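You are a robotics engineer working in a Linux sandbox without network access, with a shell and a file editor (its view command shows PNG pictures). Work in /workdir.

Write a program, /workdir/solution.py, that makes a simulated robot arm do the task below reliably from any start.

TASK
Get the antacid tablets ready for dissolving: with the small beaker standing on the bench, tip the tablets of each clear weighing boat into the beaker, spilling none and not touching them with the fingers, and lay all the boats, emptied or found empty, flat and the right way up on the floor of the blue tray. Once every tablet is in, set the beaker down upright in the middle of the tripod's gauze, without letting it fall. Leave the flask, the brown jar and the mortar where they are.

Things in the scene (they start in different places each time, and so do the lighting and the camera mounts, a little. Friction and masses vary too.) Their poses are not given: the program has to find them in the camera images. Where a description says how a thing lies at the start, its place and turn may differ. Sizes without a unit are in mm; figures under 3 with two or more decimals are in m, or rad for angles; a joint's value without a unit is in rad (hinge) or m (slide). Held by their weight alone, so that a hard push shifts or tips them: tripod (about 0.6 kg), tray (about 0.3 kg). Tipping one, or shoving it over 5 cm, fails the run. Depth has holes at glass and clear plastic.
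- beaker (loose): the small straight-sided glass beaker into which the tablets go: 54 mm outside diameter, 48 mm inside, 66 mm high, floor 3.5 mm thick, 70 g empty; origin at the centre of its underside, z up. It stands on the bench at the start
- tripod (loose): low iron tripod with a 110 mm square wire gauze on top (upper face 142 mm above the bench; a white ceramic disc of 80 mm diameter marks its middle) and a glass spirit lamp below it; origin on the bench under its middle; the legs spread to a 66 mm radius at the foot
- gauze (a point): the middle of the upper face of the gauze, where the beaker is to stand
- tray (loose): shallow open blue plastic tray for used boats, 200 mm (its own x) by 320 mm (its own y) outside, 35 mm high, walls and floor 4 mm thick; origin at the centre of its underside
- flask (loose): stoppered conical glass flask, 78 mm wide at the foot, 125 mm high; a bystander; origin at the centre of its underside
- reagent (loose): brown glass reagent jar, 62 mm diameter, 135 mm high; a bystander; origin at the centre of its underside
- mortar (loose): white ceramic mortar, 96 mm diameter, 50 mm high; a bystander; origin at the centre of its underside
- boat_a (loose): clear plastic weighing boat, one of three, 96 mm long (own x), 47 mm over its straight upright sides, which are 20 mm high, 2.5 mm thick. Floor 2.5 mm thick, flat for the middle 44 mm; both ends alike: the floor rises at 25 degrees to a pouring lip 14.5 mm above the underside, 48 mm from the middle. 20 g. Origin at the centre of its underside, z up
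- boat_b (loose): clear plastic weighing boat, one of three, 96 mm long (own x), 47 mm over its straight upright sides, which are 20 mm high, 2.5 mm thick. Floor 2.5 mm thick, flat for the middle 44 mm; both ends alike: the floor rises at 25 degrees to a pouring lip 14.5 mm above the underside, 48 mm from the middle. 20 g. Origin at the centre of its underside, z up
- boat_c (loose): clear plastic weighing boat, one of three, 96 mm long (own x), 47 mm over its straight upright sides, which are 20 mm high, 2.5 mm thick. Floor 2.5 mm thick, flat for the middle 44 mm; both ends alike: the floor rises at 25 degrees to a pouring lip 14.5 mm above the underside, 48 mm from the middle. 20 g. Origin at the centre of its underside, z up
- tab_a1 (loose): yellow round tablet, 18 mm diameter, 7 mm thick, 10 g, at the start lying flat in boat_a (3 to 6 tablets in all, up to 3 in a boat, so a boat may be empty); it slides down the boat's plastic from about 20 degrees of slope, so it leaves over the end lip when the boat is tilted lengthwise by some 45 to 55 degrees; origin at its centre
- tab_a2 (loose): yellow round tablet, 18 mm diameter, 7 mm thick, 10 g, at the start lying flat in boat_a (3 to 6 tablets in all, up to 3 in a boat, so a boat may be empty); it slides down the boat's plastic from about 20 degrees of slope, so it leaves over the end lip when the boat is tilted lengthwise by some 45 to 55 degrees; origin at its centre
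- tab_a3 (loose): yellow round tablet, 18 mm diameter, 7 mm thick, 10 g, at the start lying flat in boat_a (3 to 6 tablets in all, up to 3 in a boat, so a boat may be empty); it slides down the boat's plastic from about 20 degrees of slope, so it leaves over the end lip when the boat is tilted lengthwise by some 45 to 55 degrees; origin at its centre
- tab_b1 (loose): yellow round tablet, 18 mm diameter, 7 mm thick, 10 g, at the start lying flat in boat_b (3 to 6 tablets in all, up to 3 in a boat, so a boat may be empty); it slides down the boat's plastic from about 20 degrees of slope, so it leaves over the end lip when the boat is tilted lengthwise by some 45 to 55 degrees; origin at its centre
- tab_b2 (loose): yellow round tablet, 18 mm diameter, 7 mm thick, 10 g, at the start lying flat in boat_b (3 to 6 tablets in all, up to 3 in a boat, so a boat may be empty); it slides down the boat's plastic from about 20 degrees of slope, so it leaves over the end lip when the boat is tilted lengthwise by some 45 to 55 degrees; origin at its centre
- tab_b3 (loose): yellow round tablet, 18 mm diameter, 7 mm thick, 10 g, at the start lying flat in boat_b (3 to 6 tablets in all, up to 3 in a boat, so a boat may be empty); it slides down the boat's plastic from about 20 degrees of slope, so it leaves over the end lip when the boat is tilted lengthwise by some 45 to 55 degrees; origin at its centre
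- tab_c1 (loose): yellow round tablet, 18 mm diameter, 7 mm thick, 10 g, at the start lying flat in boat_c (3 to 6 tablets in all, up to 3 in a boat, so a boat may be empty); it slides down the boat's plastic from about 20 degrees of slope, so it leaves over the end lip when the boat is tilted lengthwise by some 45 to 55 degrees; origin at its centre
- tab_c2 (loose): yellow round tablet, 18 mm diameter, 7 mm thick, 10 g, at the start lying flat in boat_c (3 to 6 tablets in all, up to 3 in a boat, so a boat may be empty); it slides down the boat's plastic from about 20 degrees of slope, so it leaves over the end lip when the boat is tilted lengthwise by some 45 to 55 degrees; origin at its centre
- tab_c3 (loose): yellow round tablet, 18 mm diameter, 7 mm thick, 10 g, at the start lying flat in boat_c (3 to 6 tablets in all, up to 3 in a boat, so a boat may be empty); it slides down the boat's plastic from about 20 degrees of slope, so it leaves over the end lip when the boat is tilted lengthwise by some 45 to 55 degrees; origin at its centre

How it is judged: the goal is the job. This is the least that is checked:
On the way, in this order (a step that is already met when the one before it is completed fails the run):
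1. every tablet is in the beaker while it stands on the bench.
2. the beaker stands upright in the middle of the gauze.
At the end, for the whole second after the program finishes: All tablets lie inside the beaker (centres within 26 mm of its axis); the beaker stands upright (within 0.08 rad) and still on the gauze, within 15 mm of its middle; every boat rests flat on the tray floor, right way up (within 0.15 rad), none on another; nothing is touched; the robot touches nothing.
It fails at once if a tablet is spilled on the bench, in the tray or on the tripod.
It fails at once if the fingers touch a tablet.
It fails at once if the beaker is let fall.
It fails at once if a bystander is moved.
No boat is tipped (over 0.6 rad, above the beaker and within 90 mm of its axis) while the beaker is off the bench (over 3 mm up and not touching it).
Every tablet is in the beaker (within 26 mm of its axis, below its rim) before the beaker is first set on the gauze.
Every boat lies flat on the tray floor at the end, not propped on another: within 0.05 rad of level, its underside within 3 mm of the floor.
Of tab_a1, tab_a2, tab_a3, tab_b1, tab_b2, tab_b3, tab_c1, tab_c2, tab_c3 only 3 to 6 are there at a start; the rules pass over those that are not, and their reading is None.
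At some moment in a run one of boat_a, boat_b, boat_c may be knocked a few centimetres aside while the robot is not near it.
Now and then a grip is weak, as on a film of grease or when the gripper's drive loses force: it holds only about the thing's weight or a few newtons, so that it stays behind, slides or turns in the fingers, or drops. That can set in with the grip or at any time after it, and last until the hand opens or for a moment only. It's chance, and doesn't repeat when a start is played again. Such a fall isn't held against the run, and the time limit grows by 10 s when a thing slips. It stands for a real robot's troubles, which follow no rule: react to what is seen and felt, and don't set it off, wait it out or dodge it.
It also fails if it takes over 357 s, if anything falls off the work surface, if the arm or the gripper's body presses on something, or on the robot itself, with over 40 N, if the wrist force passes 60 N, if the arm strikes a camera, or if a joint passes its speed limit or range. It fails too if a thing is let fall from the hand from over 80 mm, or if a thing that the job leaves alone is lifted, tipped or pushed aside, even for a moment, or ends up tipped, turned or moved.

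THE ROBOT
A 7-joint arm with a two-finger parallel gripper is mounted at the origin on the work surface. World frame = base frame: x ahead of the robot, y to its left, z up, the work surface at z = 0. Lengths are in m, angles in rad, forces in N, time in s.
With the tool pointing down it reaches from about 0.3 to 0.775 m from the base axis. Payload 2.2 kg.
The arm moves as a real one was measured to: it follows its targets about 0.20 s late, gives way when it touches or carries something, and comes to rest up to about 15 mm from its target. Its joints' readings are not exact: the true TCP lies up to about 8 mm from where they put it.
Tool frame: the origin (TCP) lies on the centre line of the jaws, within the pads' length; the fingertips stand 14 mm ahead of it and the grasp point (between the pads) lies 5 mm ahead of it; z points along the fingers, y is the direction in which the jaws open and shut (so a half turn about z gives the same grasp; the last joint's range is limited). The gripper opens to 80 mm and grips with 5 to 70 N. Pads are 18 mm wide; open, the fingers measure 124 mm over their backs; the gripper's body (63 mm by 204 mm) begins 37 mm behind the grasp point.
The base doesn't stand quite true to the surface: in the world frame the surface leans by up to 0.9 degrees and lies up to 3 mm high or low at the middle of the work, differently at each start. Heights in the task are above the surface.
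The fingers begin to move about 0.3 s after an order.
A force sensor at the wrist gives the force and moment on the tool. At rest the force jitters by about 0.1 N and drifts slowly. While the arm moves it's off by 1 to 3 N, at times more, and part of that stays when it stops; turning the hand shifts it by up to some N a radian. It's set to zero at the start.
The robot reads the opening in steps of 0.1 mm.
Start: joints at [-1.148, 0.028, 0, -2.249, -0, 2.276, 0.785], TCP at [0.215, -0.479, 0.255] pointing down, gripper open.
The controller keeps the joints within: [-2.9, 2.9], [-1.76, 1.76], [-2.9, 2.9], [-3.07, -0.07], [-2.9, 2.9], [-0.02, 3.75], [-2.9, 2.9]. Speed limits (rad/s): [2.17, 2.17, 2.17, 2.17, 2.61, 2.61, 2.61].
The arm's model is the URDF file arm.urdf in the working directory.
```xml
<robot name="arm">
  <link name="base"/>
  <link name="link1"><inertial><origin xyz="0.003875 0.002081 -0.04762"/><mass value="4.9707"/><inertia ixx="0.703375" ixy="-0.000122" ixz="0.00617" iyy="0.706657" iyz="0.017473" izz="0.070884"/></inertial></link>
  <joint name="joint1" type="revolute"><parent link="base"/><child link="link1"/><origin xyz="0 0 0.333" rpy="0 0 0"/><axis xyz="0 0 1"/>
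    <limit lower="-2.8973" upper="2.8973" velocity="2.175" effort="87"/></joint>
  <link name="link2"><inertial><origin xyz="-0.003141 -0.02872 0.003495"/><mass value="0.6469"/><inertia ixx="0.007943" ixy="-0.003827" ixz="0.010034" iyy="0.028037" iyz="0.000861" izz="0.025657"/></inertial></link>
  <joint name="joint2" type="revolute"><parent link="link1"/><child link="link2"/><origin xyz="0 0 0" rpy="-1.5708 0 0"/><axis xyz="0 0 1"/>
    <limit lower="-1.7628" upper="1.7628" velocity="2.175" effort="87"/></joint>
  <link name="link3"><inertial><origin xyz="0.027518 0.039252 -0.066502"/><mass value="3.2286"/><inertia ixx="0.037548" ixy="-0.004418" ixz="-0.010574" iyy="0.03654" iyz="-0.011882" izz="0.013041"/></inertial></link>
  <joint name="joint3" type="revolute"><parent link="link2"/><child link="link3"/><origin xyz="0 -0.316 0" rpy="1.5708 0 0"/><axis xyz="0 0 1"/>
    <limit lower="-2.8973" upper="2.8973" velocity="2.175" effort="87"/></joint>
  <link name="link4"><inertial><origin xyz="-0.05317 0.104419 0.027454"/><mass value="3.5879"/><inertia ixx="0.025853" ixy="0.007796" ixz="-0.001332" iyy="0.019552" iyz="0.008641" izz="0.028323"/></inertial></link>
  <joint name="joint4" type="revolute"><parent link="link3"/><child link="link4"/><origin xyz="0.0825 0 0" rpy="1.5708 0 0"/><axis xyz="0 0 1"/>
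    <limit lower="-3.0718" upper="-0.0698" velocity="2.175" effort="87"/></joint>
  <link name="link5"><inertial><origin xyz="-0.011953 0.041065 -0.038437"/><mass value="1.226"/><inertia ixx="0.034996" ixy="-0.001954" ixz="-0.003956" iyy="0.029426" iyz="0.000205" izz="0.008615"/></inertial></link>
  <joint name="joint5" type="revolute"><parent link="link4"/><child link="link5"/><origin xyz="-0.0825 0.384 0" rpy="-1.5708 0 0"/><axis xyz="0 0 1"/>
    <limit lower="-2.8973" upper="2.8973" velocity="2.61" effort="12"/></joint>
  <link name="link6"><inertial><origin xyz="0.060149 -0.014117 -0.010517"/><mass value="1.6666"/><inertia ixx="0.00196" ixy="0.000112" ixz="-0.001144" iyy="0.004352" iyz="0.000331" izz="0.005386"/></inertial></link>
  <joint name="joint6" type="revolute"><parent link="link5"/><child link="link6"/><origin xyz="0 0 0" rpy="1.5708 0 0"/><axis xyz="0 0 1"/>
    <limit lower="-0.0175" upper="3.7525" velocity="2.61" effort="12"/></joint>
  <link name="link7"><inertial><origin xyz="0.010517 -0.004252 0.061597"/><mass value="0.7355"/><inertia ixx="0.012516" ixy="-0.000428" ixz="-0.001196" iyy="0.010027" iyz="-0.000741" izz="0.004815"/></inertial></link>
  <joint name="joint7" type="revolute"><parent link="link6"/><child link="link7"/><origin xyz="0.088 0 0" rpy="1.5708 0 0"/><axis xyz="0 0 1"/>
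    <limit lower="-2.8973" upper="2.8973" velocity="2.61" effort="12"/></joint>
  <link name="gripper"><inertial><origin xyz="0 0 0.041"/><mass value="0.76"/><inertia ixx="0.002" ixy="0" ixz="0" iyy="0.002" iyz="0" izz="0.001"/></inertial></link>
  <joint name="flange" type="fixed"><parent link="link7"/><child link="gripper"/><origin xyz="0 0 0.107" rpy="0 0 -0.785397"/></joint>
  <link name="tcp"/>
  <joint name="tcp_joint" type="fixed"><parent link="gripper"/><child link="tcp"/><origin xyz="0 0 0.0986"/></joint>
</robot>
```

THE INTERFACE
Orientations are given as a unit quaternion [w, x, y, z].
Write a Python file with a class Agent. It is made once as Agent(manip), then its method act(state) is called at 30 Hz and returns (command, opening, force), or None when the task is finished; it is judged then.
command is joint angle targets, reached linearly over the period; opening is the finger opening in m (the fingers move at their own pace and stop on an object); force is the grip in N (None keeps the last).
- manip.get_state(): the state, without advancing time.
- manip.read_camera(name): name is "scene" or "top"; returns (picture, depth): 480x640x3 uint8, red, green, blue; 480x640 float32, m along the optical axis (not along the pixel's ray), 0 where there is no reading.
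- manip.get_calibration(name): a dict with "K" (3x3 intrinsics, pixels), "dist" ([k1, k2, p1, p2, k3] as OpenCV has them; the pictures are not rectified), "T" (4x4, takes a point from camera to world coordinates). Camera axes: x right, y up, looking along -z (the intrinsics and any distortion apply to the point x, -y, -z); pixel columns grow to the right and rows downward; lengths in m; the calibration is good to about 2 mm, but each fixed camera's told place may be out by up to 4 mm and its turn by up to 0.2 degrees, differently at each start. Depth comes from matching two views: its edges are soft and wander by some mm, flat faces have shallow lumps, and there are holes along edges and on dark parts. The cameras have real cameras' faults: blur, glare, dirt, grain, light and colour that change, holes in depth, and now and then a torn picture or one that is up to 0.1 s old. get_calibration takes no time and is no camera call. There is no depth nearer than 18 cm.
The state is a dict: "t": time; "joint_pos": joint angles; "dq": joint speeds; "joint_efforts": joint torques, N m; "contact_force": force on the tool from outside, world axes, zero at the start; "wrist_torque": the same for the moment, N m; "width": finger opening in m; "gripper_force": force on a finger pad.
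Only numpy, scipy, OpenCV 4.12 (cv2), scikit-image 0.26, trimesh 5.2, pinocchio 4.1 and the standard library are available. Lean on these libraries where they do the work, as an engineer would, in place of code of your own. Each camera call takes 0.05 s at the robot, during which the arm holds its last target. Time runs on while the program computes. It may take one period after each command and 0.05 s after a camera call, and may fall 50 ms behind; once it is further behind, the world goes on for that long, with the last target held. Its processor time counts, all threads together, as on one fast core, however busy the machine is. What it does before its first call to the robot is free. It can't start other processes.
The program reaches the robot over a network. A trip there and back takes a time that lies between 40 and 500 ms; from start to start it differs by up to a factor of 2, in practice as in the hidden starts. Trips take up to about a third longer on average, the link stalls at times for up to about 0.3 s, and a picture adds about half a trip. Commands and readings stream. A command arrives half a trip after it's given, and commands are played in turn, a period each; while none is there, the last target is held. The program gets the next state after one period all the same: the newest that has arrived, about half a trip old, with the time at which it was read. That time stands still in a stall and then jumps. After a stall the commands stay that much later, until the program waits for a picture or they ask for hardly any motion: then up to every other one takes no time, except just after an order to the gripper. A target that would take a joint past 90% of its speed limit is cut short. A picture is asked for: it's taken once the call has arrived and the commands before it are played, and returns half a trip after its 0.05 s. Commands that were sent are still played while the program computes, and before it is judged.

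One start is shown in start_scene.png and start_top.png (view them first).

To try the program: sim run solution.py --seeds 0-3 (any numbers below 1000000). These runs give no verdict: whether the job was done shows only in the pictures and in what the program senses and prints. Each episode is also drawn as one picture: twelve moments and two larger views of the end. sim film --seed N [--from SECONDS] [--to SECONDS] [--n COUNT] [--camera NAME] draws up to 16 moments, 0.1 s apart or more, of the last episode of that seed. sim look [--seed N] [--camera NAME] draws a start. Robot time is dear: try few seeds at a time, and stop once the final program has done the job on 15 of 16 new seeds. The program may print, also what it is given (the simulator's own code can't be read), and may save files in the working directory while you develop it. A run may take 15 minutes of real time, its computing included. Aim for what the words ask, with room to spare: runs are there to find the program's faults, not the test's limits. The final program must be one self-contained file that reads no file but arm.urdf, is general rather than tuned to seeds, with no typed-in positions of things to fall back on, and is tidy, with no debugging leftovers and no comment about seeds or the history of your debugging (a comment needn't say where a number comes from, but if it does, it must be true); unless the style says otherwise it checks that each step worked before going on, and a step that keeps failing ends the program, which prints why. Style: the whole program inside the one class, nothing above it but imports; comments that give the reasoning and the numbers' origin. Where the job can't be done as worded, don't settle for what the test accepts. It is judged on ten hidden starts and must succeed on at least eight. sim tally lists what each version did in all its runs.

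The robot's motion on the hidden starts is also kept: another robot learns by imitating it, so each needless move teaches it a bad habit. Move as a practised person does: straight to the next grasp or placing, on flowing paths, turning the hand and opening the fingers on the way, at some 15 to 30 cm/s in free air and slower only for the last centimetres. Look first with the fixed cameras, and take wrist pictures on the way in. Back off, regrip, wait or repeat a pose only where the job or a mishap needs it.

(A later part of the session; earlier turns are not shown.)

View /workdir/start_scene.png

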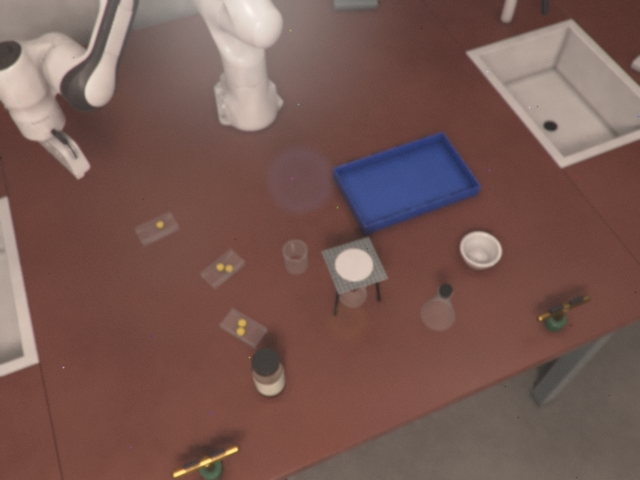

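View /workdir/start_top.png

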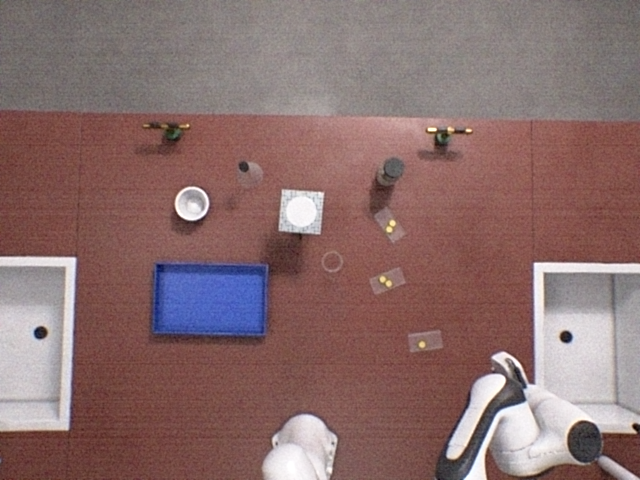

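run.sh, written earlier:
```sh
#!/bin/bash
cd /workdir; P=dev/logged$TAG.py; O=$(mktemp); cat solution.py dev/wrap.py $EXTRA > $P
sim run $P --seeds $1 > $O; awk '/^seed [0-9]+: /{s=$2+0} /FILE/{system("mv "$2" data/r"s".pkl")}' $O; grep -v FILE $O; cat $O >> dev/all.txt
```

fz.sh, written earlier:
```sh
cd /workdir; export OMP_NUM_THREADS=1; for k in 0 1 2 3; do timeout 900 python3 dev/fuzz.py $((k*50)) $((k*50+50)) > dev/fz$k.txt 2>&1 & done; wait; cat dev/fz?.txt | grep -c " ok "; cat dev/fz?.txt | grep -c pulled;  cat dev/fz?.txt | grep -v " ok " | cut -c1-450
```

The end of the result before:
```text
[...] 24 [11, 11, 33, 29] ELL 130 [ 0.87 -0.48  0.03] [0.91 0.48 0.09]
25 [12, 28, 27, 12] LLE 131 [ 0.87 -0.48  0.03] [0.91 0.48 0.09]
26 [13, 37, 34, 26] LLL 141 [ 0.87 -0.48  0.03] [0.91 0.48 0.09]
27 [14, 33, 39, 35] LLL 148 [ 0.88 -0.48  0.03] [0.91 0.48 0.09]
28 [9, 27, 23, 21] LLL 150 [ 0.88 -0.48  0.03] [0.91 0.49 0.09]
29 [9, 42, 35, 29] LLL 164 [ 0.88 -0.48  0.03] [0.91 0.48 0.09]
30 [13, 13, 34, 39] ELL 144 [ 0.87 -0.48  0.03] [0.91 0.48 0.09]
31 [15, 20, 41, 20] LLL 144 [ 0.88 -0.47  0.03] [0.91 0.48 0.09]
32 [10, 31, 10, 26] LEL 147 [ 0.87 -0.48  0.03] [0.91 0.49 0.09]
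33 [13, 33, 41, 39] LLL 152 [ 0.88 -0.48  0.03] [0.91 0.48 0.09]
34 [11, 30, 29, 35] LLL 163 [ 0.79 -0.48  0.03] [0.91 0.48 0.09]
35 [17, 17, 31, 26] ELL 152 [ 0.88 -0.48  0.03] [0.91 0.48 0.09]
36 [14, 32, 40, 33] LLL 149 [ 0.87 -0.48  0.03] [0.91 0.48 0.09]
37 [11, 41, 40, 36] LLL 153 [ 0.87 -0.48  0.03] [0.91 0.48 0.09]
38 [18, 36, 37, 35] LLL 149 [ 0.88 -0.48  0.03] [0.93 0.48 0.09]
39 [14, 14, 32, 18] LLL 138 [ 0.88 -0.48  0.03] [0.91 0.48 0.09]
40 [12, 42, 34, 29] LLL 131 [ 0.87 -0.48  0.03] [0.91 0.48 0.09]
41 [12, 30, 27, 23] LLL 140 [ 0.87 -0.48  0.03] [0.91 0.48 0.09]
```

```bash
cd /workdir && wc -l solution.py && sed -n 1,420p solution.py
```

```bash
cd /workdir && sed -n 420,830p solution.py
```

```bash
cd /workdir && sed -n 830,1230p solution.py
```

```bash
cd /workdir && sed -n 1230,1700p solution.py
```

```bash
cd /workdir && cat dev/off.py dev/run.sh dev/wrap.py dev/ed.py dev/fz.sh; ls dev; sim tally
```

```text
1620 solution.py
import itertools
from types import SimpleNamespace

import cv2
import numpy as np
import pinocchio as pin
from scipy.interpolate import CubicSpline
from scipy.ndimage import binary_fill_holes, convolve1d, gaussian_filter1d, maximum_filter1d
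from scipy.optimize import least_squares
from scipy.spatial import cKDTree


class Agent:
    """Tips each weighing boat into the beaker, lays it in the tray, then puts the beaker on the gauze.

    Clear things are found by the holes they leave in depth, which do not depend on the light.
    A hand pose x is (grasp point, yaw, pitch) in the bench's frame: the jaws stay level, and a
    positive pitch leans the hand towards its yaw. The job is one generator that yields once per
    control period.
    """

    class Mishap(Exception):
        """A step went wrong in a way that a fresh look and another try may mend."""

    class Blocked(Mishap):
        """The arm can't do what was planned, so that plan must not be tried again."""

    class WeakGrip(Mishap):
        """The load is still in the fingers, but they must open and take hold afresh."""

    DT = 1 / 30
    MIDDLE = np.array([0.5, 0.0, 0.0])  # of the arm's reach
    CELL = 0.003  # search grid, about one pixel of the top camera

    # Sizes from the task's description.
    GAUZE_Z, RIM_Z, TRAY_FLOOR = 0.142, 0.066, 0.004
    BOAT_WIDTH, BEAKER_WIDTH, BOAT_END, LIP_Z = 0.047, 0.054, 0.048, 0.0145

    # Grasp point above the underside. A pad leaning 20 degrees reaches 11.5 mm below that point, so
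    # it keeps 4 mm off the bench. At the beaker the hand's body stays 19 mm above the rim.
    BOAT_GRIP_Z, BEAKER_GRIP_Z = 0.015, 0.048
    GRIP = 25.0  # N: some twenty times the weight of the full beaker
    OPEN = 0.078

    # The pour. Tablets leave by 55 degrees. They fly about 12 mm on while falling to the rim, so the
    # lip is kept that far short of the beaker's axis, and as low as the boat's corners allow.
    POUR_TILT, LIP_SHORT, OVER_RIM = np.radians(63), 0.013, 0.007

    FAST, NEAR, TOUCH = 0.28, 0.10, 0.025  # m/s: in free air, next to things, into contact
    TURN = 5.0  # rad/s of turning for each m/s of speed
    ROOM = 0.015  # wanted clearance: the arm's 8 mm plus the cameras' error

    # The arm acts as a spring and damper (at the TCP plus in each joint) against dry friction and a
    # small steady torque. These values were fitted to its logged joint torques and errors.
    TCP_SPRING = np.array([400.0, 400, 400, 15, 15, 15])
    TCP_DAMPER = np.array([37.0, 37, 37, 2, 2, 2])
    JOINT_SPRING = np.array([40.0, 30, 50, 25, 35, 25, 10])
    JOINT_DAMPER = np.array([5.0, 7, 6, 6, 4, 2.6, 1.5])
    FRICTION = np.array([0.72, 0.92, 0.55, 0.80, 0.85, 0.62, 0.40])
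    STEADY = np.array([0.28, -0.96, 0.25, 0.94, 0.06, 0.06, 0.01])
    ROTOR = np.array([0.25, 0.3, 0.2, 0.15, 0.1, 0.03, 0.04])

    # Spheres (joint, centre, radius) around the wrist and forearm, with some to spare.
    ARM = [(7, (0, 0, 0), 0.055), (6, (0.044, 0, 0), 0.055), (5, (0, 0, 0), 0.055),
           (5, (0, 0.075, 0), 0.055), (5, (0, 0.06, -0.09), 0.06), (5, (0, 0.03, -0.18), 0.065),
           (5, (0, 0, -0.27), 0.065), (4, (0, 0, 0), 0.09)]

    def __init__(self, manip):
        cv2.setNumThreads(1)
        self.manip = manip
        self.model = pin.buildModelFromUrdf("arm.urdf")
        self.data = self.model.createData()
        self.tcp = self.model.getFrameId("tcp")
        x, y = np.meshgrid(np.arange(0.18, 0.88, self.CELL), np.arange(-0.56, 0.62, self.CELL),
                           indexing="ij")
        self.grid = np.dstack([x, y, 0 * x]).astype(np.float32)
        self.build_shapes()
        self.base = np.eye(4)  # the robot's base in the bench's frame
        self.offset = np.zeros(3)  # where the cameras see the hand, less where its joints put it
        self.offset_cov = np.eye(2) * 0.004 ** 2
        self.bench_felt = self.jostled = False
        self.beaker = self.held = self.state = self.command = None
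        self.x = np.zeros(5)  # the hand pose now aimed at; self.q holds its joint angles
        self.boats = []
        self.plan, self.barred = None, []  # the grasp now in use, and those found blocked
        self.pours = {}  # pours already weighed up, while the beaker stays put
        self.opening, self.force = 0.08, self.GRIP
        self.steps = self.job()

    def act(self, state):
        self.state = state
        if self.command is None:
            self.command = self.q = np.array(state["joint_pos"], float)
        try:
            next(self.steps)
        except StopIteration:
            return None
        except RuntimeError as why:
            print(f"Giving up: {why}")
            return None
        return self.command, self.opening, self.force

    def report(self, text):
        print(f"{self.state['t']:5.1f} s  {text}")

    # ------------------------------------------------------------------ geometry

    @staticmethod
    def pose(place, R=np.eye(3)):
        T = np.eye(4)
        T[:3, :3], T[:3, 3] = R, place
        return T

    def flat(self, place, yaw=0.0, pitch=0.0):
        return self.pose(place, pin.rpy.rpyToMatrix(0.0, float(pitch), float(yaw)))

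    @staticmethod
    def yaw_of(T):
        return np.arctan2(-T[0, 1], T[1, 1])

    @staticmethod
    def heading(yaw):
        return np.array([np.cos(yaw), np.sin(yaw), 0.0])

    @staticmethod
    def wrap(angle):
        return (angle + np.pi) % (2 * np.pi) - np.pi

    @staticmethod
    def carry_points(T, points):
        return points @ T[:3, :3].T + T[:3, 3]

    @staticmethod
    def box(centre, half):
        return np.array(list(itertools.product((-1, 1), repeat=3))) * half + centre

    @staticmethod
    def hand(x):
        """Frames at the grasp point, with the tool's axes, for one hand pose or many."""
        x = np.asarray(x, float)
        cy, sy, cp, sp = np.cos(x[..., 3]), np.sin(x[..., 3]), np.cos(x[..., 4]), np.sin(x[..., 4])
        T = np.zeros(x.shape[:-1] + (4, 4))
        T[..., :3, 0] = np.stack([cy * cp, sy * cp, -sp], -1)
        T[..., :2, 1] = np.stack([sy, -cy], -1)
        T[..., :3, 2] = np.stack([-cy * sp, -sy * sp, -cp], -1)
        T[..., :3, 3], T[..., 3, 3] = x[..., :3], 1
        return T

    @staticmethod
    def moved(x, by):
        return x + np.r_[by, 0, 0]

    @staticmethod
    def cone(place, foot, top, height):
        """Points some 12 mm apart on an upright cone's side."""
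        turn = np.linspace(0, 2 * np.pi, int(foot * 520), endpoint=False)
        z = np.linspace(0, height, int(height / 0.014) + 2)[:, None]
        r = foot + (top - foot) * z / height
        return np.dstack([r * np.cos(turn), r * np.sin(turn), z + 0 * turn]).reshape(-1, 3) + place

    @staticmethod
    def rectangle(half_x, half_y, z):
        """Points some 12 mm apart around a level rectangle."""
        xs, ys = (np.linspace(-h, h, int(h / 0.006) + 2) for h in (half_x, half_y))
        return np.array([(x, y, z) for x in xs for y in ys[[0, -1]]]
                        + [(x, y, z) for x in xs[[0, -1]] for y in ys[1:-1]])

    def build_shapes(self):
        """Convex parts (eight corners each) from which silhouettes are drawn."""
        walls = [self.box([0, side * 0.02225, 0.01], [0.048, 0.00125, 0.01]) for side in (1, -1)]
        ramps = [[(end * x, y, z) for x, z in ((0.022, 0), (0.022, 0.0025), (0.048, 0.012), (0.048, 0.0145))
                  for y in (-0.022, 0.022)] for end in (1, -1)]
        self.boat_parts = np.array(walls + ramps + [self.box([0, 0, 0.00125], [0.022, 0.022, 0.00125])])
        self.boat_rim = self.rectangle(0.048, 0.0235, 0.02)
        # In the pictures the beaker's wall shows as a thin shell that widens into a bead at the rim.
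        turn = np.linspace(0, 2 * np.pi, 17)
        section = ((0.0255, 0), (0.0268, 0), (0.0255, 0.067), (0.0285, 0.067))
        self.beaker_parts = np.array([[(r * np.cos(a), r * np.sin(a), z) for a in turn[k:k + 2]
                                       for r, z in section] for k in range(16)])

    @staticmethod
    def hand_boxes(opening):
        """Centres and half sizes, from the grasp point, of the body (up to the wrist) and fingers."""
        return [((0, 0, -0.0985), (0.0315, 0.102, 0.0615))] + [
            ((0, side * (opening / 2 + 0.011), -0.014), (0.0105, 0.011, 0.023)) for side in (1, -1)]

    # ------------------------------------------------------------------ cameras

    def setup_cameras(self):
        """Keep each camera's model, with OpenCV's axes and one ray (at unit depth) per pixel."""
        pixels = np.mgrid[:480, :640][::-1].reshape(2, -1).T.astype(np.float32)
        self.cams = {}
        for name in ("top", "scene"):
            cal = self.manip.get_calibration(name)
            K, dist = np.array(cal["K"], float), np.array(cal["dist"], float)
            xy = cv2.undistortPoints(pixels[:, None], K, dist).reshape(480, 640, 2)
            self.cams[name] = SimpleNamespace(
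                K=K, dist=dist, T=np.array(cal["T"]) @ np.diag([1.0, -1, -1, 1]), depth_gain=1.0,
                rays=np.dstack([xy, np.ones((480, 640), np.float32)]))

    @staticmethod
    def project(cam, points):
        """Pixels and depths of points. Written out because cv2.projectPoints also makes Jacobians."""
        p = (points - cam.T[:3, 3]) @ cam.T[:3, :3]
        xy = p[..., :2] / p[..., 2:]
        r2 = (xy ** 2).sum(-1, keepdims=True)
        radial = 1 + r2 * (cam.dist[0] + r2 * (cam.dist[1] + r2 * cam.dist[4]))
        return xy * radial * cam.K.diagonal()[:2] + cam.K[:2, 2], p[..., 2]

    @staticmethod
    def cloud(cam, depth):
        T = cam.T.astype(np.float32)
        return cv2.transform(cam.rays * (depth * np.float32(cam.depth_gain))[..., None], T[:3])

    def grab(self, name, frames=1):
        """Picture and depth. Stray holes differ between frames, so a second frame fills them."""
        shots = [self.manip.read_camera(name) for _ in range(frames)]
        depths = np.array([depth for _, depth in shots])
        depth = depths.sum(0) / np.maximum((depths > 0).sum(0), 1)
        return np.mean([rgb for rgb, _ in shots], 0, dtype=np.float32), depth.astype(np.float32)

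    def view(self, name, rgb, depth):
        cam = self.cams[name]
        hole = depth == 0
        xyz = self.cloud(cam, depth)
        xyz[hole] = 0
        return SimpleNamespace(cam=cam, rgb=rgb, hole=hole, xyz=xyz, depth=depth * cam.depth_gain)

    def look(self, names=("top", "scene"), frames=1):
        views = [self.view(name, *self.grab(name, frames)) for name in names]
        self.state = self.manip.get_state()
        return views

    def level_bench(self, shots):
        """Move to the bench's frame (z = 0 on it, z along gravity), in which all else is done.

        Depth shows the bench's lean well, but its scale is out by some mm at this range, so the
        bench's height is taken as nominal in the middle of the work and depth is scaled to fit.
        """
        slopes = []
        for name, (_, depth) in shots.items():
            cam = self.cams[name]
            p = self.cloud(cam, depth)[::4, ::4][depth[::4, ::4] > 0].astype(float)
            p = p[(np.abs(p - self.MIDDLE) < [0.33, 0.5, 0.03]).all(1)] - self.MIDDLE
            A = np.c_[p[:, :2], np.ones(len(p))]
            keep = np.ones(len(p), bool)
            for _ in range(4):
                plane = np.linalg.lstsq(A[keep], p[keep, 2], rcond=None)[0]
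                error = np.abs(A @ plane - p[:, 2])
                keep = error < 3 * np.median(error)
            slopes.append(plane[:2])
            cam.depth_gain = cam.T[2, 3] / (cam.T[2, 3] - plane[2])
        sx, sy = np.mean(slopes, 0)
        R = pin.exp3(np.array([-sy, sx, 0.0]))
        self.base = self.pose(self.MIDDLE - R @ self.MIDDLE, R)
        for cam in self.cams.values():
            cam.T = self.base @ cam.T

    # ------------------------------------------------------------------ finding things

    def plan_view(self, view, image, height):
        """The image laid on the bench grid, right for whatever is at the given height."""
        uv, _ = self.project(view.cam, self.grid + np.float32([0, 0, height]))
        return cv2.remap(image.astype(np.float32), uv.astype(np.float32), None, cv2.INTER_LINEAR)

    def slab(self, views, low, high):
        """Grid cells in which a camera finds a surface between two heights."""
        maps = [self.plan_view(v, (v.xyz[..., 2] > low) & (v.xyz[..., 2] < high), (low + high) / 2)
                for v in views]
        return np.mean(maps, 0)

    def kernel_axes(self, reach, yaw=0.0):
        n = int(reach / self.CELL) + 1
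        x, y = np.mgrid[-n:n + 1, -n:n + 1] * self.CELL
        return x * np.cos(yaw) + y * np.sin(yaw), y * np.cos(yaw) - x * np.sin(yaw)

    @staticmethod
    def contrast(image, inside, outside):
        """Mean over one region less the mean over another, for every place of the pair."""
        kernel = inside / inside.sum() - outside / outside.sum()
        return cv2.filter2D(image, -1, kernel.astype(np.float32), borderType=cv2.BORDER_CONSTANT)

    def match_rectangle(self, image, length, width, yaws, border=0.009):
        """Best contrast of a rectangle against its border in each cell, and the yaw that gave it."""
        scores = []
        for yaw in yaws:
            x, y = self.kernel_axes(np.hypot(length, width) / 2 + border, yaw)
            beyond = np.maximum(np.abs(x) - length / 2, np.abs(y) - width / 2)
            scores.append(self.contrast(image, (beyond < 0) & (beyond > -1.5 * border),
                                        (beyond > 0) & (beyond < border)))
        return np.max(scores, 0), yaws[np.argmax(scores, 0)]

    def near(self, place, radius):
        return np.hypot(self.grid[..., 0] - place[0], self.grid[..., 1] - place[1]) < radius

    def peak(self, score):
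        cell = np.unravel_index(np.argmax(score), score.shape)
        return self.grid[cell].astype(float), cell

    def outline(self, cam, parts, T, box):
        """Anti-aliased silhouette of convex parts at pose T within a pixel box (drawn 4x finer)."""
        u0, v0, u1, v1 = box
        fine = np.zeros((4 * (v1 - v0), 4 * (u1 - u0)), np.uint8)
        for uv in self.project(cam, self.carry_points(T, parts))[0]:
            corners = np.rint(((uv - [u0, v0]) * 4 + 1.5) * 16).astype(np.int32)
            cv2.fillConvexPoly(fine, cv2.convexHull(corners), 255, shift=4)
        return cv2.resize(fine, (u1 - u0, v1 - v0), interpolation=cv2.INTER_AREA) / np.float32(255)

    def window(self, cam, parts, T, pad):
        uv, depth = self.project(cam, self.carry_points(T, parts).reshape(-1, 3))
        low = np.clip(uv.min(0) - pad, 0, [630, 470]).astype(int)
        high = np.clip(uv.max(0) + pad, low + 8, [640, 480]).astype(int)
        return (*low, *high), np.s_[low[1]:high[1], low[0]:high[0]], depth.min()

    @staticmethod
    def grow(mask, pixels):
        disc = cv2.getStructuringElement(cv2.MORPH_ELLIPSE, (2 * pixels + 1,) * 2)
        return cv2.dilate(mask.astype(np.uint8), disc) > 0

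    def evidence(self, view, parts, T, others=(), pad=12):
        """Around a clear thing: where depth has holes, and which pixels can tell anything.

        Pixels can't where something nearer hides it (edges have a fringe of holes of their own)
        or where another known thing is.
        """
        box, crop, nearest = self.window(view.cam, parts, T, pad)
        hole = view.hole[crop]
        blind = self.grow(~hole & (view.depth[crop] < nearest - 0.015), 3)
        blind[:, :-3] |= blind[:, 3:].copy()  # the fringe is wider on the left
        for other_parts, other_T in others:
            blind |= self.grow(self.outline(view.cam, other_parts, other_T, box) > 0, 1)
        return SimpleNamespace(cam=view.cam, box=box, seen=hole.astype(np.float32), weight=~blind)

    def fit(self, clues, parts, place, steps, blurs=(2.5, 1.0), stiffness=0.02):
        """Fit a silhouette to the clues, coarse to fine.

        place(x) gives the pose; steps are sizes of x that shift the outline by about half a
        pixel. A weak pull to x = 0 holds whatever the pictures leave open.
        Returns x and the overlap (intersection over union) along the outline.
        """
        def residuals(n, blur):
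            T = place(n * steps)
            parts_of = [cv2.GaussianBlur((self.outline(c.cam, parts, T, c.box) - c.seen) * c.weight,
                                         (0, 0), blur)[::2, ::2].ravel() for c in clues]
            return np.concatenate(parts_of + [stiffness * n])

        steps = np.asarray(steps, float)
        n = np.zeros(len(steps))
        for blur in blurs:
            def jacobian(n, blur):
                return np.transpose([residuals(n + e, blur) - residuals(n - e, blur)
                                     for e in np.eye(len(n)) / 2])
            start = n
            n = start + least_squares(lambda d: residuals(start + d, blur), 0 * n,
                                      lambda d: jacobian(start + d, blur), method="lm",
                                      x_scale=1.0, xtol=0.03, ftol=3e-3, max_nfev=8).x
        return n * steps, self.overlap(clues, parts, place(n * steps))

    def overlap(self, clues, parts, T):
        both = either = 0
        for c in clues:
            model = self.outline(c.cam, parts, T, c.box) > 0.5
            band = self.grow(model, 3) & self.grow(~model, 3) & c.weight
            both += (band & model & (c.seen > 0.5)).sum()
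            either += (band & (model | (c.seen > 0.5))).sum()
        return both / (either + 20)

    def shown(self, clues, parts, T):
        """The share of a thing's outline that the better of the views can see."""
        shares = []
        for c in clues:
            model = self.outline(c.cam, parts, T, c.box) > 0.5
            edge = self.grow(model, 1) & ~model
            shares.append((edge & c.weight).sum() / max(edge.sum(), 1))
        return max(shares)

    def has_tablets(self, views, T):
        """Whether a level boat holds tablets, or None if no view shows its floor.

        A tablet is an island of depth among the boat's holes, and it is yellow. Glare can take
        away either sign, so one is enough, except in the tray, where boats are rarely loaded and
        yellow stands out. A tablet covers some 30 pixels.
        """
        floor = self.box([0, 0, 0.007], [0.03, 0.019, 0.002])[None]
        answer = None
        for v in views:
            clue = self.evidence(v, self.boat_parts, T)
            crop = np.s_[clue.box[1]:clue.box[3], clue.box[0]:clue.box[2]]
            inside = self.outline(v.cam, floor, T, clue.box) > 0.5
            yellow = v.rgb[crop][..., 1] - v.rgb[crop][..., 2]
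            yellow = yellow > 25 + max(0, np.percentile(yellow[inside], 30))
            signs = [~v.hole[crop], yellow]
            for sign in [signs[0] & signs[1]] if self.in_tray(T[:3, 3]) else signs:
                solid = cv2.morphologyEx((sign & inside & clue.weight).astype(np.uint8), cv2.MORPH_OPEN,
                                         np.ones((3, 3), np.uint8))
                if solid.sum() >= 12:
                    return True
            if clue.weight[inside].mean() > 0.9:
                answer = False
        return answer

    def stray_tablet(self, views):
        """Whether both cameras see a small yellow disc at the same spot, outside the boats and the beaker."""
        r = np.hypot(*self.kernel_axes(0.02))
        score = np.min([self.contrast(self.plan_view(v, v.rgb[..., 1] - v.rgb[..., 2], 0.008), r < 0.007,
                                      (r > 0.014) & (r < 0.02)) for v in views], 0)
        score[self.grid[..., 0] > 0.78] = 0  # out of reach, where the brass taps are
        for T in [self.beaker] + [boat.T for boat in self.boats]:
            score[self.near(T[:3, 3], 0.045)] = 0
        self.note("stray", score.max())
        return score.max() > 35

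    def fit_standing(self, views, parts, T, others=(), turns=True):
        """Refine the place (and yaw) of a clear thing that stands level."""
        def place(x):
            return self.pose([x[0], x[1], 0]) @ T @ self.flat([0, 0, 0], x[2] if turns else 0)
        clues = [self.evidence(v, parts, T, others) for v in views]
        x, quality = self.fit(clues, parts, place, [0.001, 0.001, 0.03][:3 if turns else 2])
        return place(x), quality
```

```text

    def clear_map(self, views, height):
        """Grid of +1 at clear things, -1 at the bare bench or tray, 0 where both views are hidden."""
        total = weight = 0
        for v in views:
            visible = ~self.grow(v.xyz[..., 2] > 0.045, 4)
            total = total + self.plan_view(v, visible * (2.0 * v.hole - 1), height)
            weight = weight + self.plan_view(v, visible, height)
        return total / np.maximum(weight, 1)

    def find_boats(self, views, others=()):
        """Poses of up to three level boats on the bench or in the tray, clearest first."""
        score, yaw = self.match_rectangle(self.clear_map(views, 0.012), 0.096, 0.050,
                                          np.arange(12) * np.pi / 12)
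        for place, radius, _ in self.bystanders + [(self.gauze[:3, 3], 0.05, None)]:
            score[self.near(place, radius + 0.015)] = 0
        found = []
        for _ in range(6):
            place, cell = self.peak(score)
            if len(found) == 3 or score[cell] < 0.5:
                break
            score[self.near(place, 0.045)] = 0
            place[2] = self.TRAY_FLOOR if self.in_tray(place) else 0
            T, quality = self.fit_standing(views, self.boat_parts, self.flat(place, yaw[cell]), others)
            if quality > 0.65:
                found.append(T)
                others = [*others, (self.boat_parts, T)]
        return found

    def find_beaker(self, views, boats):
        """The beaker's wall is a ring of holes at every height, in both views."""
        r = np.hypot(*self.kernel_axes(0.042))
        score = 0
        for height in (0.01, 0.035, 0.06):
            score = score + self.contrast(self.clear_map(views, height), np.abs(r - 0.0255) < 0.003,
                                          np.abs(r - 0.038) < 0.004)
        for place, radius, _ in self.bystanders + [(T[:3, 3], 0.025, None) for T in boats + [self.gauze]]:
            score[self.near(place, radius + 0.02)] = -9
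        return self.fit_standing(views, self.beaker_parts, self.flat(self.peak(score)[0]),
                                 [(self.boat_parts, T) for T in boats], turns=False)

    def fit_opaque(self, views, masks, parts, T, hidden_above):
        def place(x):
            return self.pose([x[0], x[1], 0]) @ T @ self.flat([0, 0, 0], x[2])
        clues = []
        for view, mask in zip(views, masks):
            box, crop, _ = self.window(view.cam, parts, T, 8)
            clues.append(SimpleNamespace(cam=view.cam, box=box, seen=mask[crop].astype(np.float32),
                                         weight=~self.grow(view.xyz[crop][..., 2] > hidden_above, 4)))
        x, quality = self.fit(clues, parts, place, [0.001, 0.001, 0.015], blurs=(2.5,))
        return place(x), quality

    def find_tray(self, views):
        masks = [v.rgb[..., 2] > 1.15 * v.rgb[..., 0] + 5 for v in views]
        blue = np.max([self.plan_view(v, m & (np.abs(v.xyz[..., 2]) < 0.06), 0.02)
                       for v, m in zip(views, masks)], 0).astype(np.uint8)
        blue = cv2.morphologyEx(blue, cv2.MORPH_OPEN, np.ones((3, 3), np.uint8))
        contours, _ = cv2.findContours(blue, cv2.RETR_EXTERNAL, cv2.CHAIN_APPROX_SIMPLE)
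        if not contours:
            raise RuntimeError("the tray is not to be seen")
        corners = cv2.boxPoints(cv2.minAreaRect(max(contours, key=cv2.contourArea)))[:, ::-1] * self.CELL
        side = min(corners[1] - corners[0], corners[2] - corners[1], key=np.linalg.norm)
        T = self.flat(self.grid[0, 0] + [*corners.mean(0), 0], np.arctan2(side[1], side[0]))
        return self.fit_opaque(views, masks, self.box([0, 0, 0.0175], [0.1, 0.16, 0.0175])[None], T, 0.07)

    def find_gauze(self, views, was=None):
        """The one 110 mm square at the gauze's height. Depth loses a strip along its edge, so
        the fit counts the holes next to it as half its own."""
        level = self.slab(views, self.GAUZE_Z - 0.017, self.GAUZE_Z + 0.017)
        score, yaw = self.match_rectangle(level, 0.11, 0.11, np.arange(6) * np.pi / 12, 0.02)
        if was is not None:
            score[~self.near(was[:3, 3], 0.05)] = -1
        place, cell = self.peak(score)
        masks = []
        for v in views:
            face = np.abs(v.xyz[..., 2] - self.GAUZE_Z) < 0.03
            face = binary_fill_holes(face)
            masks.append(face + 0.5 * (self.grow(face, 2) & ~face & v.hole))
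        T = self.flat(place + [0, 0, self.GAUZE_Z], yaw[cell])
        return self.fit_opaque(views, masks, self.box([0, 0, -0.001], [0.055, 0.055, 0.001])[None], T, 0.2)

    def find_bystanders(self, views):
        """Places of the jar and the flask (by lid and stopper) and of the mortar (by its rim)."""
        r = np.hypot(*self.kernel_axes(0.066))
        x, y, _ = np.moveaxis(self.carry_points(np.linalg.inv(self.gauze), self.grid), -1, 0)
        free = np.maximum(np.abs(x), np.abs(y)) > 0.062
        found = []
        for low, high, inner, outer, radius, height in (
                (0.120, 0.150, 0.0, 0.022, 0.031, 0.135),
                (0.110, 0.140, 0.0, 0.010, 0.039, 0.125),
                (0.030, 0.065, 0.034, 0.048, 0.048, 0.050)):
            score = self.contrast(self.slab(views, low, high) * free, (r >= inner) & (r < outer),
                                  (r > outer + 0.008) & (r < outer + 0.016))
            place, cell = self.peak(score.astype(np.float32))
            if score[cell] > 0.15:
                free &= ~self.near(place, radius + 0.01)
                found.append((place, radius, height))
        return found

    def find_fittings(self, view):
        """Points, one per 15 mm, on whatever else stands at the edge of reach (the gas taps)."""
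        x, y, z = np.moveaxis(view.xyz, -1, 0)
        points = view.xyz[(x > 0.8) & (np.abs(y) < 0.6) & (z > 0.035) & (z < 0.3)]
        for place, radius, _ in self.bystanders:
            points = points[np.linalg.norm((points - place)[:, :2], axis=1) > radius + 0.04]
        return np.unique(np.round(points / 0.015), axis=0) * 0.015

    def in_tray(self, place, beyond=0.0):
        return (np.abs(self.carry_points(np.linalg.inv(self.tray), place)[:2]) - beyond < [0.1, 0.16]).all()

    def shift_cameras(self, gap):
        """The scene camera sees things gap away from where the top one does. Their mounts are
        equally uncertain, so each takes half the blame."""
        self.cams["top"].T[:2, 3] += gap / 2
        self.cams["scene"].T[:2, 3] -= gap / 2

    def coarse_gap(self, views):
        top, scene = (self.clear_map([v], 0.012) for v in views)
        top, scene = (cv2.GaussianBlur(np.maximum(m, 0), (0, 0), 1) for m in (top, scene))
        n = 7  # cells: the mounts' errors add up to 20 mm at worst
        match = cv2.matchTemplate(scene, top[n:-n, n:-n], cv2.TM_CCORR)
        return (np.array(np.unravel_index(match.argmax(), match.shape)) - n) * self.CELL

    # ------------------------------------------------------------------ kinematics and clearance

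    def kinematics(self, q):
        """Frame of the grasp point on the bench, and its Jacobian in the bench's axes."""
        J = pin.computeFrameJacobian(self.model, self.data, q, self.tcp, pin.LOCAL_WORLD_ALIGNED)
        T = self.base @ self.data.oMf[self.tcp].homogeneous
        T[:3, 3] += 0.005 * T[:3, 2] + self.offset
        return T, (self.base[:3, :3] @ J.reshape(2, 3, 7)).reshape(6, 7)

    def where(self):
        return self.kinematics(np.asarray(self.state["joint_pos"], float))[0]

    def solve(self, xs, q, margin=0.02):
        """Joint angles along closely spaced hand poses, or None if the arm can't follow them.

        Joint 3 is made the dear one and is drawn back to zero, which keeps the elbow up; it helps
        only where the wrist is nearly straight. The spare freedom moves only as far as the hand
        does, so the arm is still when the hand is.
        """
        ease = np.array([1, 1, 0.25, 1, 1, 1, 1])
        posture = np.array([0, 0, 1.0, 0, 0.1, 0, 0])
        # A joint that starts within the margin may stay there.
        low, high = self.model.lowerPositionLimit, self.model.upperPositionLimit
        low, high = np.clip(q - 0.02, low + 0.02, low + margin), np.clip(q + 0.02, high - margin, high - 0.02)
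        qs = []
        for goal in self.hand(xs):
            for attempt in range(7):
                T, J = self.kinematics(q)
                error = np.concatenate([goal[:3, 3] - T[:3, 3], 0.3 * pin.log3(goal[:3, :3] @ T[:3, :3].T)])
                size = np.linalg.norm(error)
                if size < 5e-5 and attempt:
                    break
                J[3:] *= 0.3
                inverse = np.linalg.solve(J * ease @ J.T + 1e-6 * np.eye(6), J * ease).T
                slope = posture * q
                q = q + inverse @ error - min(0.5, 10 * size) * (slope - inverse @ (J @ slope))
            if size > 0.001 or (q < low).any() or (q > high).any():
                return None
            qs.append(q)
        return np.array(qs)

    def between(self, xs, spacing=0.03):
        """Poses along straight lines through xs, close enough for checking."""
        out = [np.array(xs[:1])]
        for a, b in zip(xs[:-1], xs[1:]):
            length = np.linalg.norm((b - a) * [1, 1, 1, 0.15, 0.15])
            out.append(np.linspace(a, b, int(length / spacing) + 2)[1:])
        return np.vstack(out)

    def arm_spheres(self, q):
        pin.forwardKinematics(self.model, self.data, q)
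        centres = [self.data.oMi[joint].act(np.array(centre, float)) for joint, centre, _ in self.ARM]
        return self.carry_points(self.base, np.array(centres)), np.array([r for _, _, r in self.ARM])

    def arm_clearance(self, qs):
        gaps = []
        for q in qs:
            centres, radii = self.arm_spheres(q)
            gaps.append((np.minimum(self.tall.query(centres)[0], centres[:, 2]) - radii).min())
        return min(gaps)

    def obstacles(self, without=None, beaker=True):
        """Rows of (x, y, z, extra margin). Bystanders must not even be brushed; boats and the tray
        are low, so only a height error of a few mm could bring the hand's body onto them."""
        groups = self.fixtures + [(self.carry_points(b.T, self.boat_rim), -0.005)
                                  for b in self.boats if b is not without]
        if beaker:
            groups = groups + [(self.cone(self.beaker[:3, 3], 0.028, 0.028, self.RIM_Z), 0.0)]
        return np.vstack([np.c_[points, np.full(len(points), margin)]
                          for points, margin in groups]).astype(np.float32)

    def map_fixtures(self):
        """The tripod counts as a solid cone, so it doesn't matter which way its legs point."""
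        gauze = np.vstack([self.rectangle(h, h, 0) for h in (0.055, 0.035, 0.015)])
        walls = np.vstack([self.rectangle(0.098, 0.158, z) for z in (0.015, 0.035)])
        self.fixtures = [(self.cone(self.gauze[:3, 3] * [1, 1, 0], 0.068, 0.05, 0.14), 0.0),
                         (self.carry_points(self.gauze, gauze), 0.0)]
        self.fixtures += [(self.cone(place, r, r, h), 0.006) for place, r, h in self.bystanders]
        self.fixtures.append((self.fittings, 0.006))
        self.tall = cKDTree(np.vstack([points for points, _ in self.fixtures]))
        self.fixtures.append((self.carry_points(self.tray, walls), -0.008))

    @staticmethod
    def box_distance(p, centre, half):
        d = [np.abs(p[:, k] - centre[k]) - half[k] for k in range(3)]
        inside = np.minimum(np.maximum(np.maximum(d[0], d[1]), d[2]), 0)
        return np.sqrt(sum(np.maximum(e, 0) ** 2 for e in d)) + inside

    def hand_distance(self, xs, points, opening, held=None):
        """Distance from each point to the hand (and to what it holds), for each pose."""
        T = self.hand(xs).astype(np.float32)
        p = T[:, :3, :3].transpose(0, 2, 1) @ (points.T - T[:, :3, 3:])
        wrist = np.maximum(np.hypot(p[:, 0], p[:, 1]) - 0.046, np.abs(p[:, 2] + 0.18) - 0.08)
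        distances = [wrist] + [self.box_distance(p, *box) for box in self.hand_boxes(opening)]
        if held is not None:
            to_thing = np.linalg.inv(held.T).astype(np.float32)
            distances.append(self.box_distance(to_thing[:3, :3] @ p + to_thing[:3, 3:],
                                               (0, 0, held.half[2]), held.half))
        return np.min(distances, 0)

    def clearance(self, xs, obstacles, opening, held=None):
        """For each pose, the least room to any obstacle (up to 40 mm; more is all the same)."""
        xs = np.atleast_2d(xs)
        low, high = xs[:, :2].min(0) - 0.2, xs[:, :2].max(0) + 0.2
        near = obstacles[((obstacles[:, :2] > low) & (obstacles[:, :2] < high)).all(1)]
        return np.min(self.hand_distance(xs, near[:, :3], opening, held) - near[:, 3], 1, initial=0.04)

    def sight(self, points, x, q):
        """For each camera, the share of the points that neither the arm nor a tall thing hides."""
        centres, radii = self.arm_spheres(q)
        shares = {}
        for name, cam in self.cams.items():
            rays = cam.T[:3, 3] - points
            rays /= np.linalg.norm(rays, axis=1, keepdims=True)
            p = (points + np.arange(0.02, 0.6, 0.02)[:, None, None] * rays).reshape(-1, 3)
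            gap = np.min([self.hand_distance([x], p.astype(np.float32), self.OPEN)[0],
                          (np.linalg.norm(p[:, None] - centres, axis=2) - radii).min(1),
                          self.tall.query(p, distance_upper_bound=0.02)[0]], 0)
            shares[name] = (gap.reshape(-1, len(points)).min(0) > 0.01).mean()
        return shares

    # ------------------------------------------------------------------ planning

    def way_out(self, x, obstacles, opening, held=None):
        """A pose 70 mm from x by which to leave or arrive: along the fingers, or straight up with
        a load, unless sliding out at a slant keeps clearer (as from under the gauze's edge)."""
        back = self.heading(x[3]) * (1 if x[4] > 0 else -1)
        side = self.heading(x[3] + np.pi / 2)
        slants = [(abs(x[4]), back), (0, back), (0.8, back), (1.15, back)]
        if held is not None:
            slants = slants[1:] + [(0.8, side), (0.8, -side)]
        best = None
        for slant, direction in slants:
            end = self.moved(x, 0.07 * (np.sin(slant) * direction + [0, 0, np.cos(slant)]))
            xs = self.between([x, end, self.moved(end, [0, 0, 0.1])], 0.02)[1:]
            room = np.minimum(self.clearance(xs, obstacles, opening, held), self.ROOM)
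            score = room.min() + room.mean()
            if best is None or score > best[0] + 0.001:
                best = score, end
            if room.min() >= self.ROOM:
                break
        return best[1]

    def route(self, start, goal, obstacles, opening, held=None, room=0.02):
        """Poses from start to goal over the lowest arch that keeps clear; a low carry also leaves
        a slipping load the least way to fall."""
        at_ends = np.minimum(self.clearance([start, goal], obstacles, opening, held) - 0.003, room)
        best = None
        for height, share in itertools.product((0, 0.11, 0.14, 0.17, 0.2, 0.23, 0.27), (0.25, 0.0)):
            if 0 < height < min(start[2], goal[2]) or height == share == 0:
                continue
            vias = [start + u * (goal - start) for u in (share, 0.5, 1 - share)]
            for via in vias:
                via[2] = max(via[2], height)
                # Bow outwards rather than cut in so near the base that the elbow folds up.
                via[:2] *= max(1, min(0.42, np.hypot(*start[:2]), np.hypot(*goal[:2])) / np.hypot(*via[:2]))
            xs = self.between([start, *vias, goal], 0.02)
            wanted = np.min([np.full(len(xs), room)] + [
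                there + 0.15 * np.linalg.norm(xs[:, :3] - end[:3], axis=1)
                for there, end in zip(at_ends, (start, goal))], 0)
            spare = (self.clearance(xs, obstacles, opening, held) - wanted).min()
            if best is None or spare > best[0]:
                best = spare, vias + [goal]
            if spare >= 0:
                break
        return best[1]

    def reach(self, xs, q):
        """Joint angles through poses xs (from xs[0], where they are q), if the arm keeps clear."""
        qs = self.solve(self.between(xs, 0.04), q, margin=0.12)
        return qs if qs is not None and self.arm_clearance(qs[::-3]) > 0.008 else None

    def reach_from_above(self, a, b, q):
        """As reach, high over everything: a quick test before a route is worked out."""
        return self.reach([a, np.r_[a[:2], max(a[2], 0.2), a[3:]], np.r_[b[:2], max(b[2], 0.2), b[3:]], b], q)

    @staticmethod
    def effort(qs):
        """Cost of a joint path: its length, and an awkward end (forearm rolled, elbow out, or wrist
        near straight, where small turns of the hand need big swings of the joints)."""
        q = qs[-1]
        return (0.3 * np.abs(np.diff(qs, axis=0)).max(1).sum() + 0.4 * q[4] ** 2 + 0.8 * q[2] ** 2
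                + 2 * max(0, q[5] - 2.9))

    def hand_yaws(self, yaw, place):
        """The turns of the hand equal to yaw that the last joint's range allows at a place."""
        azimuth = np.arctan2(place[1], place[0])
        yaw = azimuth + 0.785 + self.wrap(yaw - azimuth - 0.785)
        return [yaw] if abs(yaw - azimuth - 0.785) < 2.65 else []

    def hold(self, x, T, sign, boat=None):
        """What the hand at x has on a thing at T. sign tells which way the hand's yaw points:
        towards the boat's pouring lip (+1) or away from it."""
        half = (0.048, 0.0235, 0.01) if boat else (0.027, 0.027, 0.033)
        return SimpleNamespace(T=np.linalg.inv(self.hand(x)) @ T, sign=sign, level=x[4], boat=boat,
                               half=half, width=2 * half[1], grasp=x, committed=False)

    def hand_for(self, held, point, place, yaw, tilt=0.0):
        """The hand pose that puts a point of the held thing at a place, the thing tilted lip down."""
        x = np.r_[0, 0, 0, yaw, held.level + held.sign * tilt]
        x[:3] = place - self.carry_points(self.hand(x) @ held.T, np.array(point, float))
        return x

    def boat_grasps(self, T, backs, leans, skews=(0,)):
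        """Grasps across a boat, some way back from its middle, the hand leaning away from the lip
        that is to pour. The lean shows the lip to the cameras and halves the tilt at the end."""
        grasps = []
        for end, sign, back, lean, skew in itertools.product((0, np.pi), (1, -1), backs, leans, skews):
            boat = T @ self.flat([0, 0, 0], end)
            place = self.carry_points(boat, np.array([-back, 0, self.BOAT_GRIP_Z]))
            for yaw in self.hand_yaws(self.yaw_of(boat) + np.radians(skew) + (sign < 0) * np.pi, place):
                grasps.append(SimpleNamespace(x=np.r_[place, yaw, -sign * np.radians(lean)], T=boat,
                                              sign=sign, back=back, lean=lean, skew=skew))
        return [g for g in grasps if not self.is_barred(g.x)]

    def is_barred(self, x):
        return any((np.abs(x - barred) < [0.015, 0.015, 0.015, 0.1, 0.05]).all() for barred in self.barred)

    def plain_grasps(self, boat, T):
        """Grasps fit for pouring and for the tray (with more than 20 degrees of lean the hand's
        body would come down on the tray's wall), each with its room and cost. Upright and at the
        middle is best: there the boat hangs level even in a weak grip."""
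        grasps = self.boat_grasps(T, (0.001, 0.01, 0.019, 0.028), (0, 12, 20))
        rooms = self.clearance([g.x for g in grasps], self.obstacles(boat), self.OPEN)
        for g, room in zip(grasps, rooms):
            g.room = room
            g.cost = 150 * max(0, self.ROOM - room) + 50 * g.back + 0.012 * g.lean
            g.cost += 1.5 * (boat.loaded and g.lean == 0)
        return grasps

    def hover_for(self, x, q, boat, obstacles):
        """Where to take the last look on the way in: on the way itself if the boat shows from
        there, else drawn back out of a camera's line of sight."""
        rim = self.carry_points(boat.T, self.boat_rim[::2])
        entry = self.way_out(x, np.vstack([obstacles, np.c_[rim, 0 * rim[:, 0] - 0.005]]), self.OPEN)
        away = (x[:3] - self.cams["scene"].T[:3, 3]) * [1, 1, 0]
        away /= np.linalg.norm(away)
        best = None
        shifts = [back * away + [0, 0, up] for back, up in (
            (0, 0), (0.03, 0.02), (0.06, 0.03), (0, 0.08), (0.05, 0.1), (0.1, 0.1))]
        behind = self.heading(x[3]) * np.sign(x[4])
        for shift in shifts + [0.05 * behind, 0.09 * behind + [0, 0, 0.03]]:
            hover = self.moved(entry, shift)
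            room = self.clearance(self.between([entry, hover], 0.02), obstacles, self.OPEN)
            qs = self.reach([x, entry, hover], q)
            if qs is None or room.min() < min(room[0], self.ROOM):
                continue
            shares = self.sight(rim, hover, qs[-1])
            seen = max(shares.values())
            if best is None or seen > best.seen + 0.1:
                best = SimpleNamespace(entry=entry, x=hover, seen=seen, camera=max(shares, key=shares.get))
            if seen > 0.45:
                break
        return best

    def pour_poses(self, held, yaw):
        """Level and just short of the beaker, then turning about the boat's lower front edge. The
        lip is in place by 25 degrees, well before a tablet can climb to it."""
        ahead = self.heading(yaw) * held.sign
        xs = []
        for tilt in np.linspace(0, self.POUR_TILT, 14):
            early = max(0, 1 - tilt / np.radians(25))
            short = self.LIP_SHORT + self.LIP_Z * np.sin(tilt) + 0.024 * early
            edge = self.beaker[:3, 3] - short * ahead + [0, 0, self.RIM_Z + self.OVER_RIM + 0.014 * early]
            xs.append(self.hand_for(held, [self.BOAT_END, 0, 0], edge, yaw, tilt))
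        return np.array(xs)

    def weigh_pour(self, held, yaw):
        """The cost of pouring with the hand at a yaw, or None if the hand or the arm doesn't fit."""
        xs = self.pour_poses(held, yaw)
        room = self.clearance(xs[[0, 5, 9, -1]], self.obstacles(held.boat, beaker=False), held.width, held).min()
        there = self.reach_from_above(self.home, xs[0], self.home_q) if room > 0.004 else None
        tilting = None if there is None else self.reach(xs[[0, 7, -1]], there[-1])
        if tilting is None:
            return None
        front = self.carry_points(self.hand(xs[0]) @ held.T, self.boat_rim[self.boat_rim[:, 0] > 0.02])
        shares = self.sight(front, xs[0], there[-1])
        cost = (120 * max(0, 0.02 - room) + 6 * max(0, 0.8 - shares["scene"]) + 2 * max(0, 0.6 - shares["top"])
                + self.effort(there[-2:]) + 0.5 * self.effort(tilting))
        return SimpleNamespace(cost=cost, yaw=yaw, x=xs[0], q=there[-1], room=room, shares=shares)

    def choose_pour(self, grasp, boat):
        """The best way to pour from a grasp. Facing the scene camera shows the lip best."""
        held = self.hold(grasp.x, grasp.T, grasp.sign, boat)
        place = self.beaker[:3, 3]
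        to_camera = self.cams["scene"].T[:3, 3] - place
        options = []
        for turn in np.radians(np.arange(-140, 141, 20)):
```

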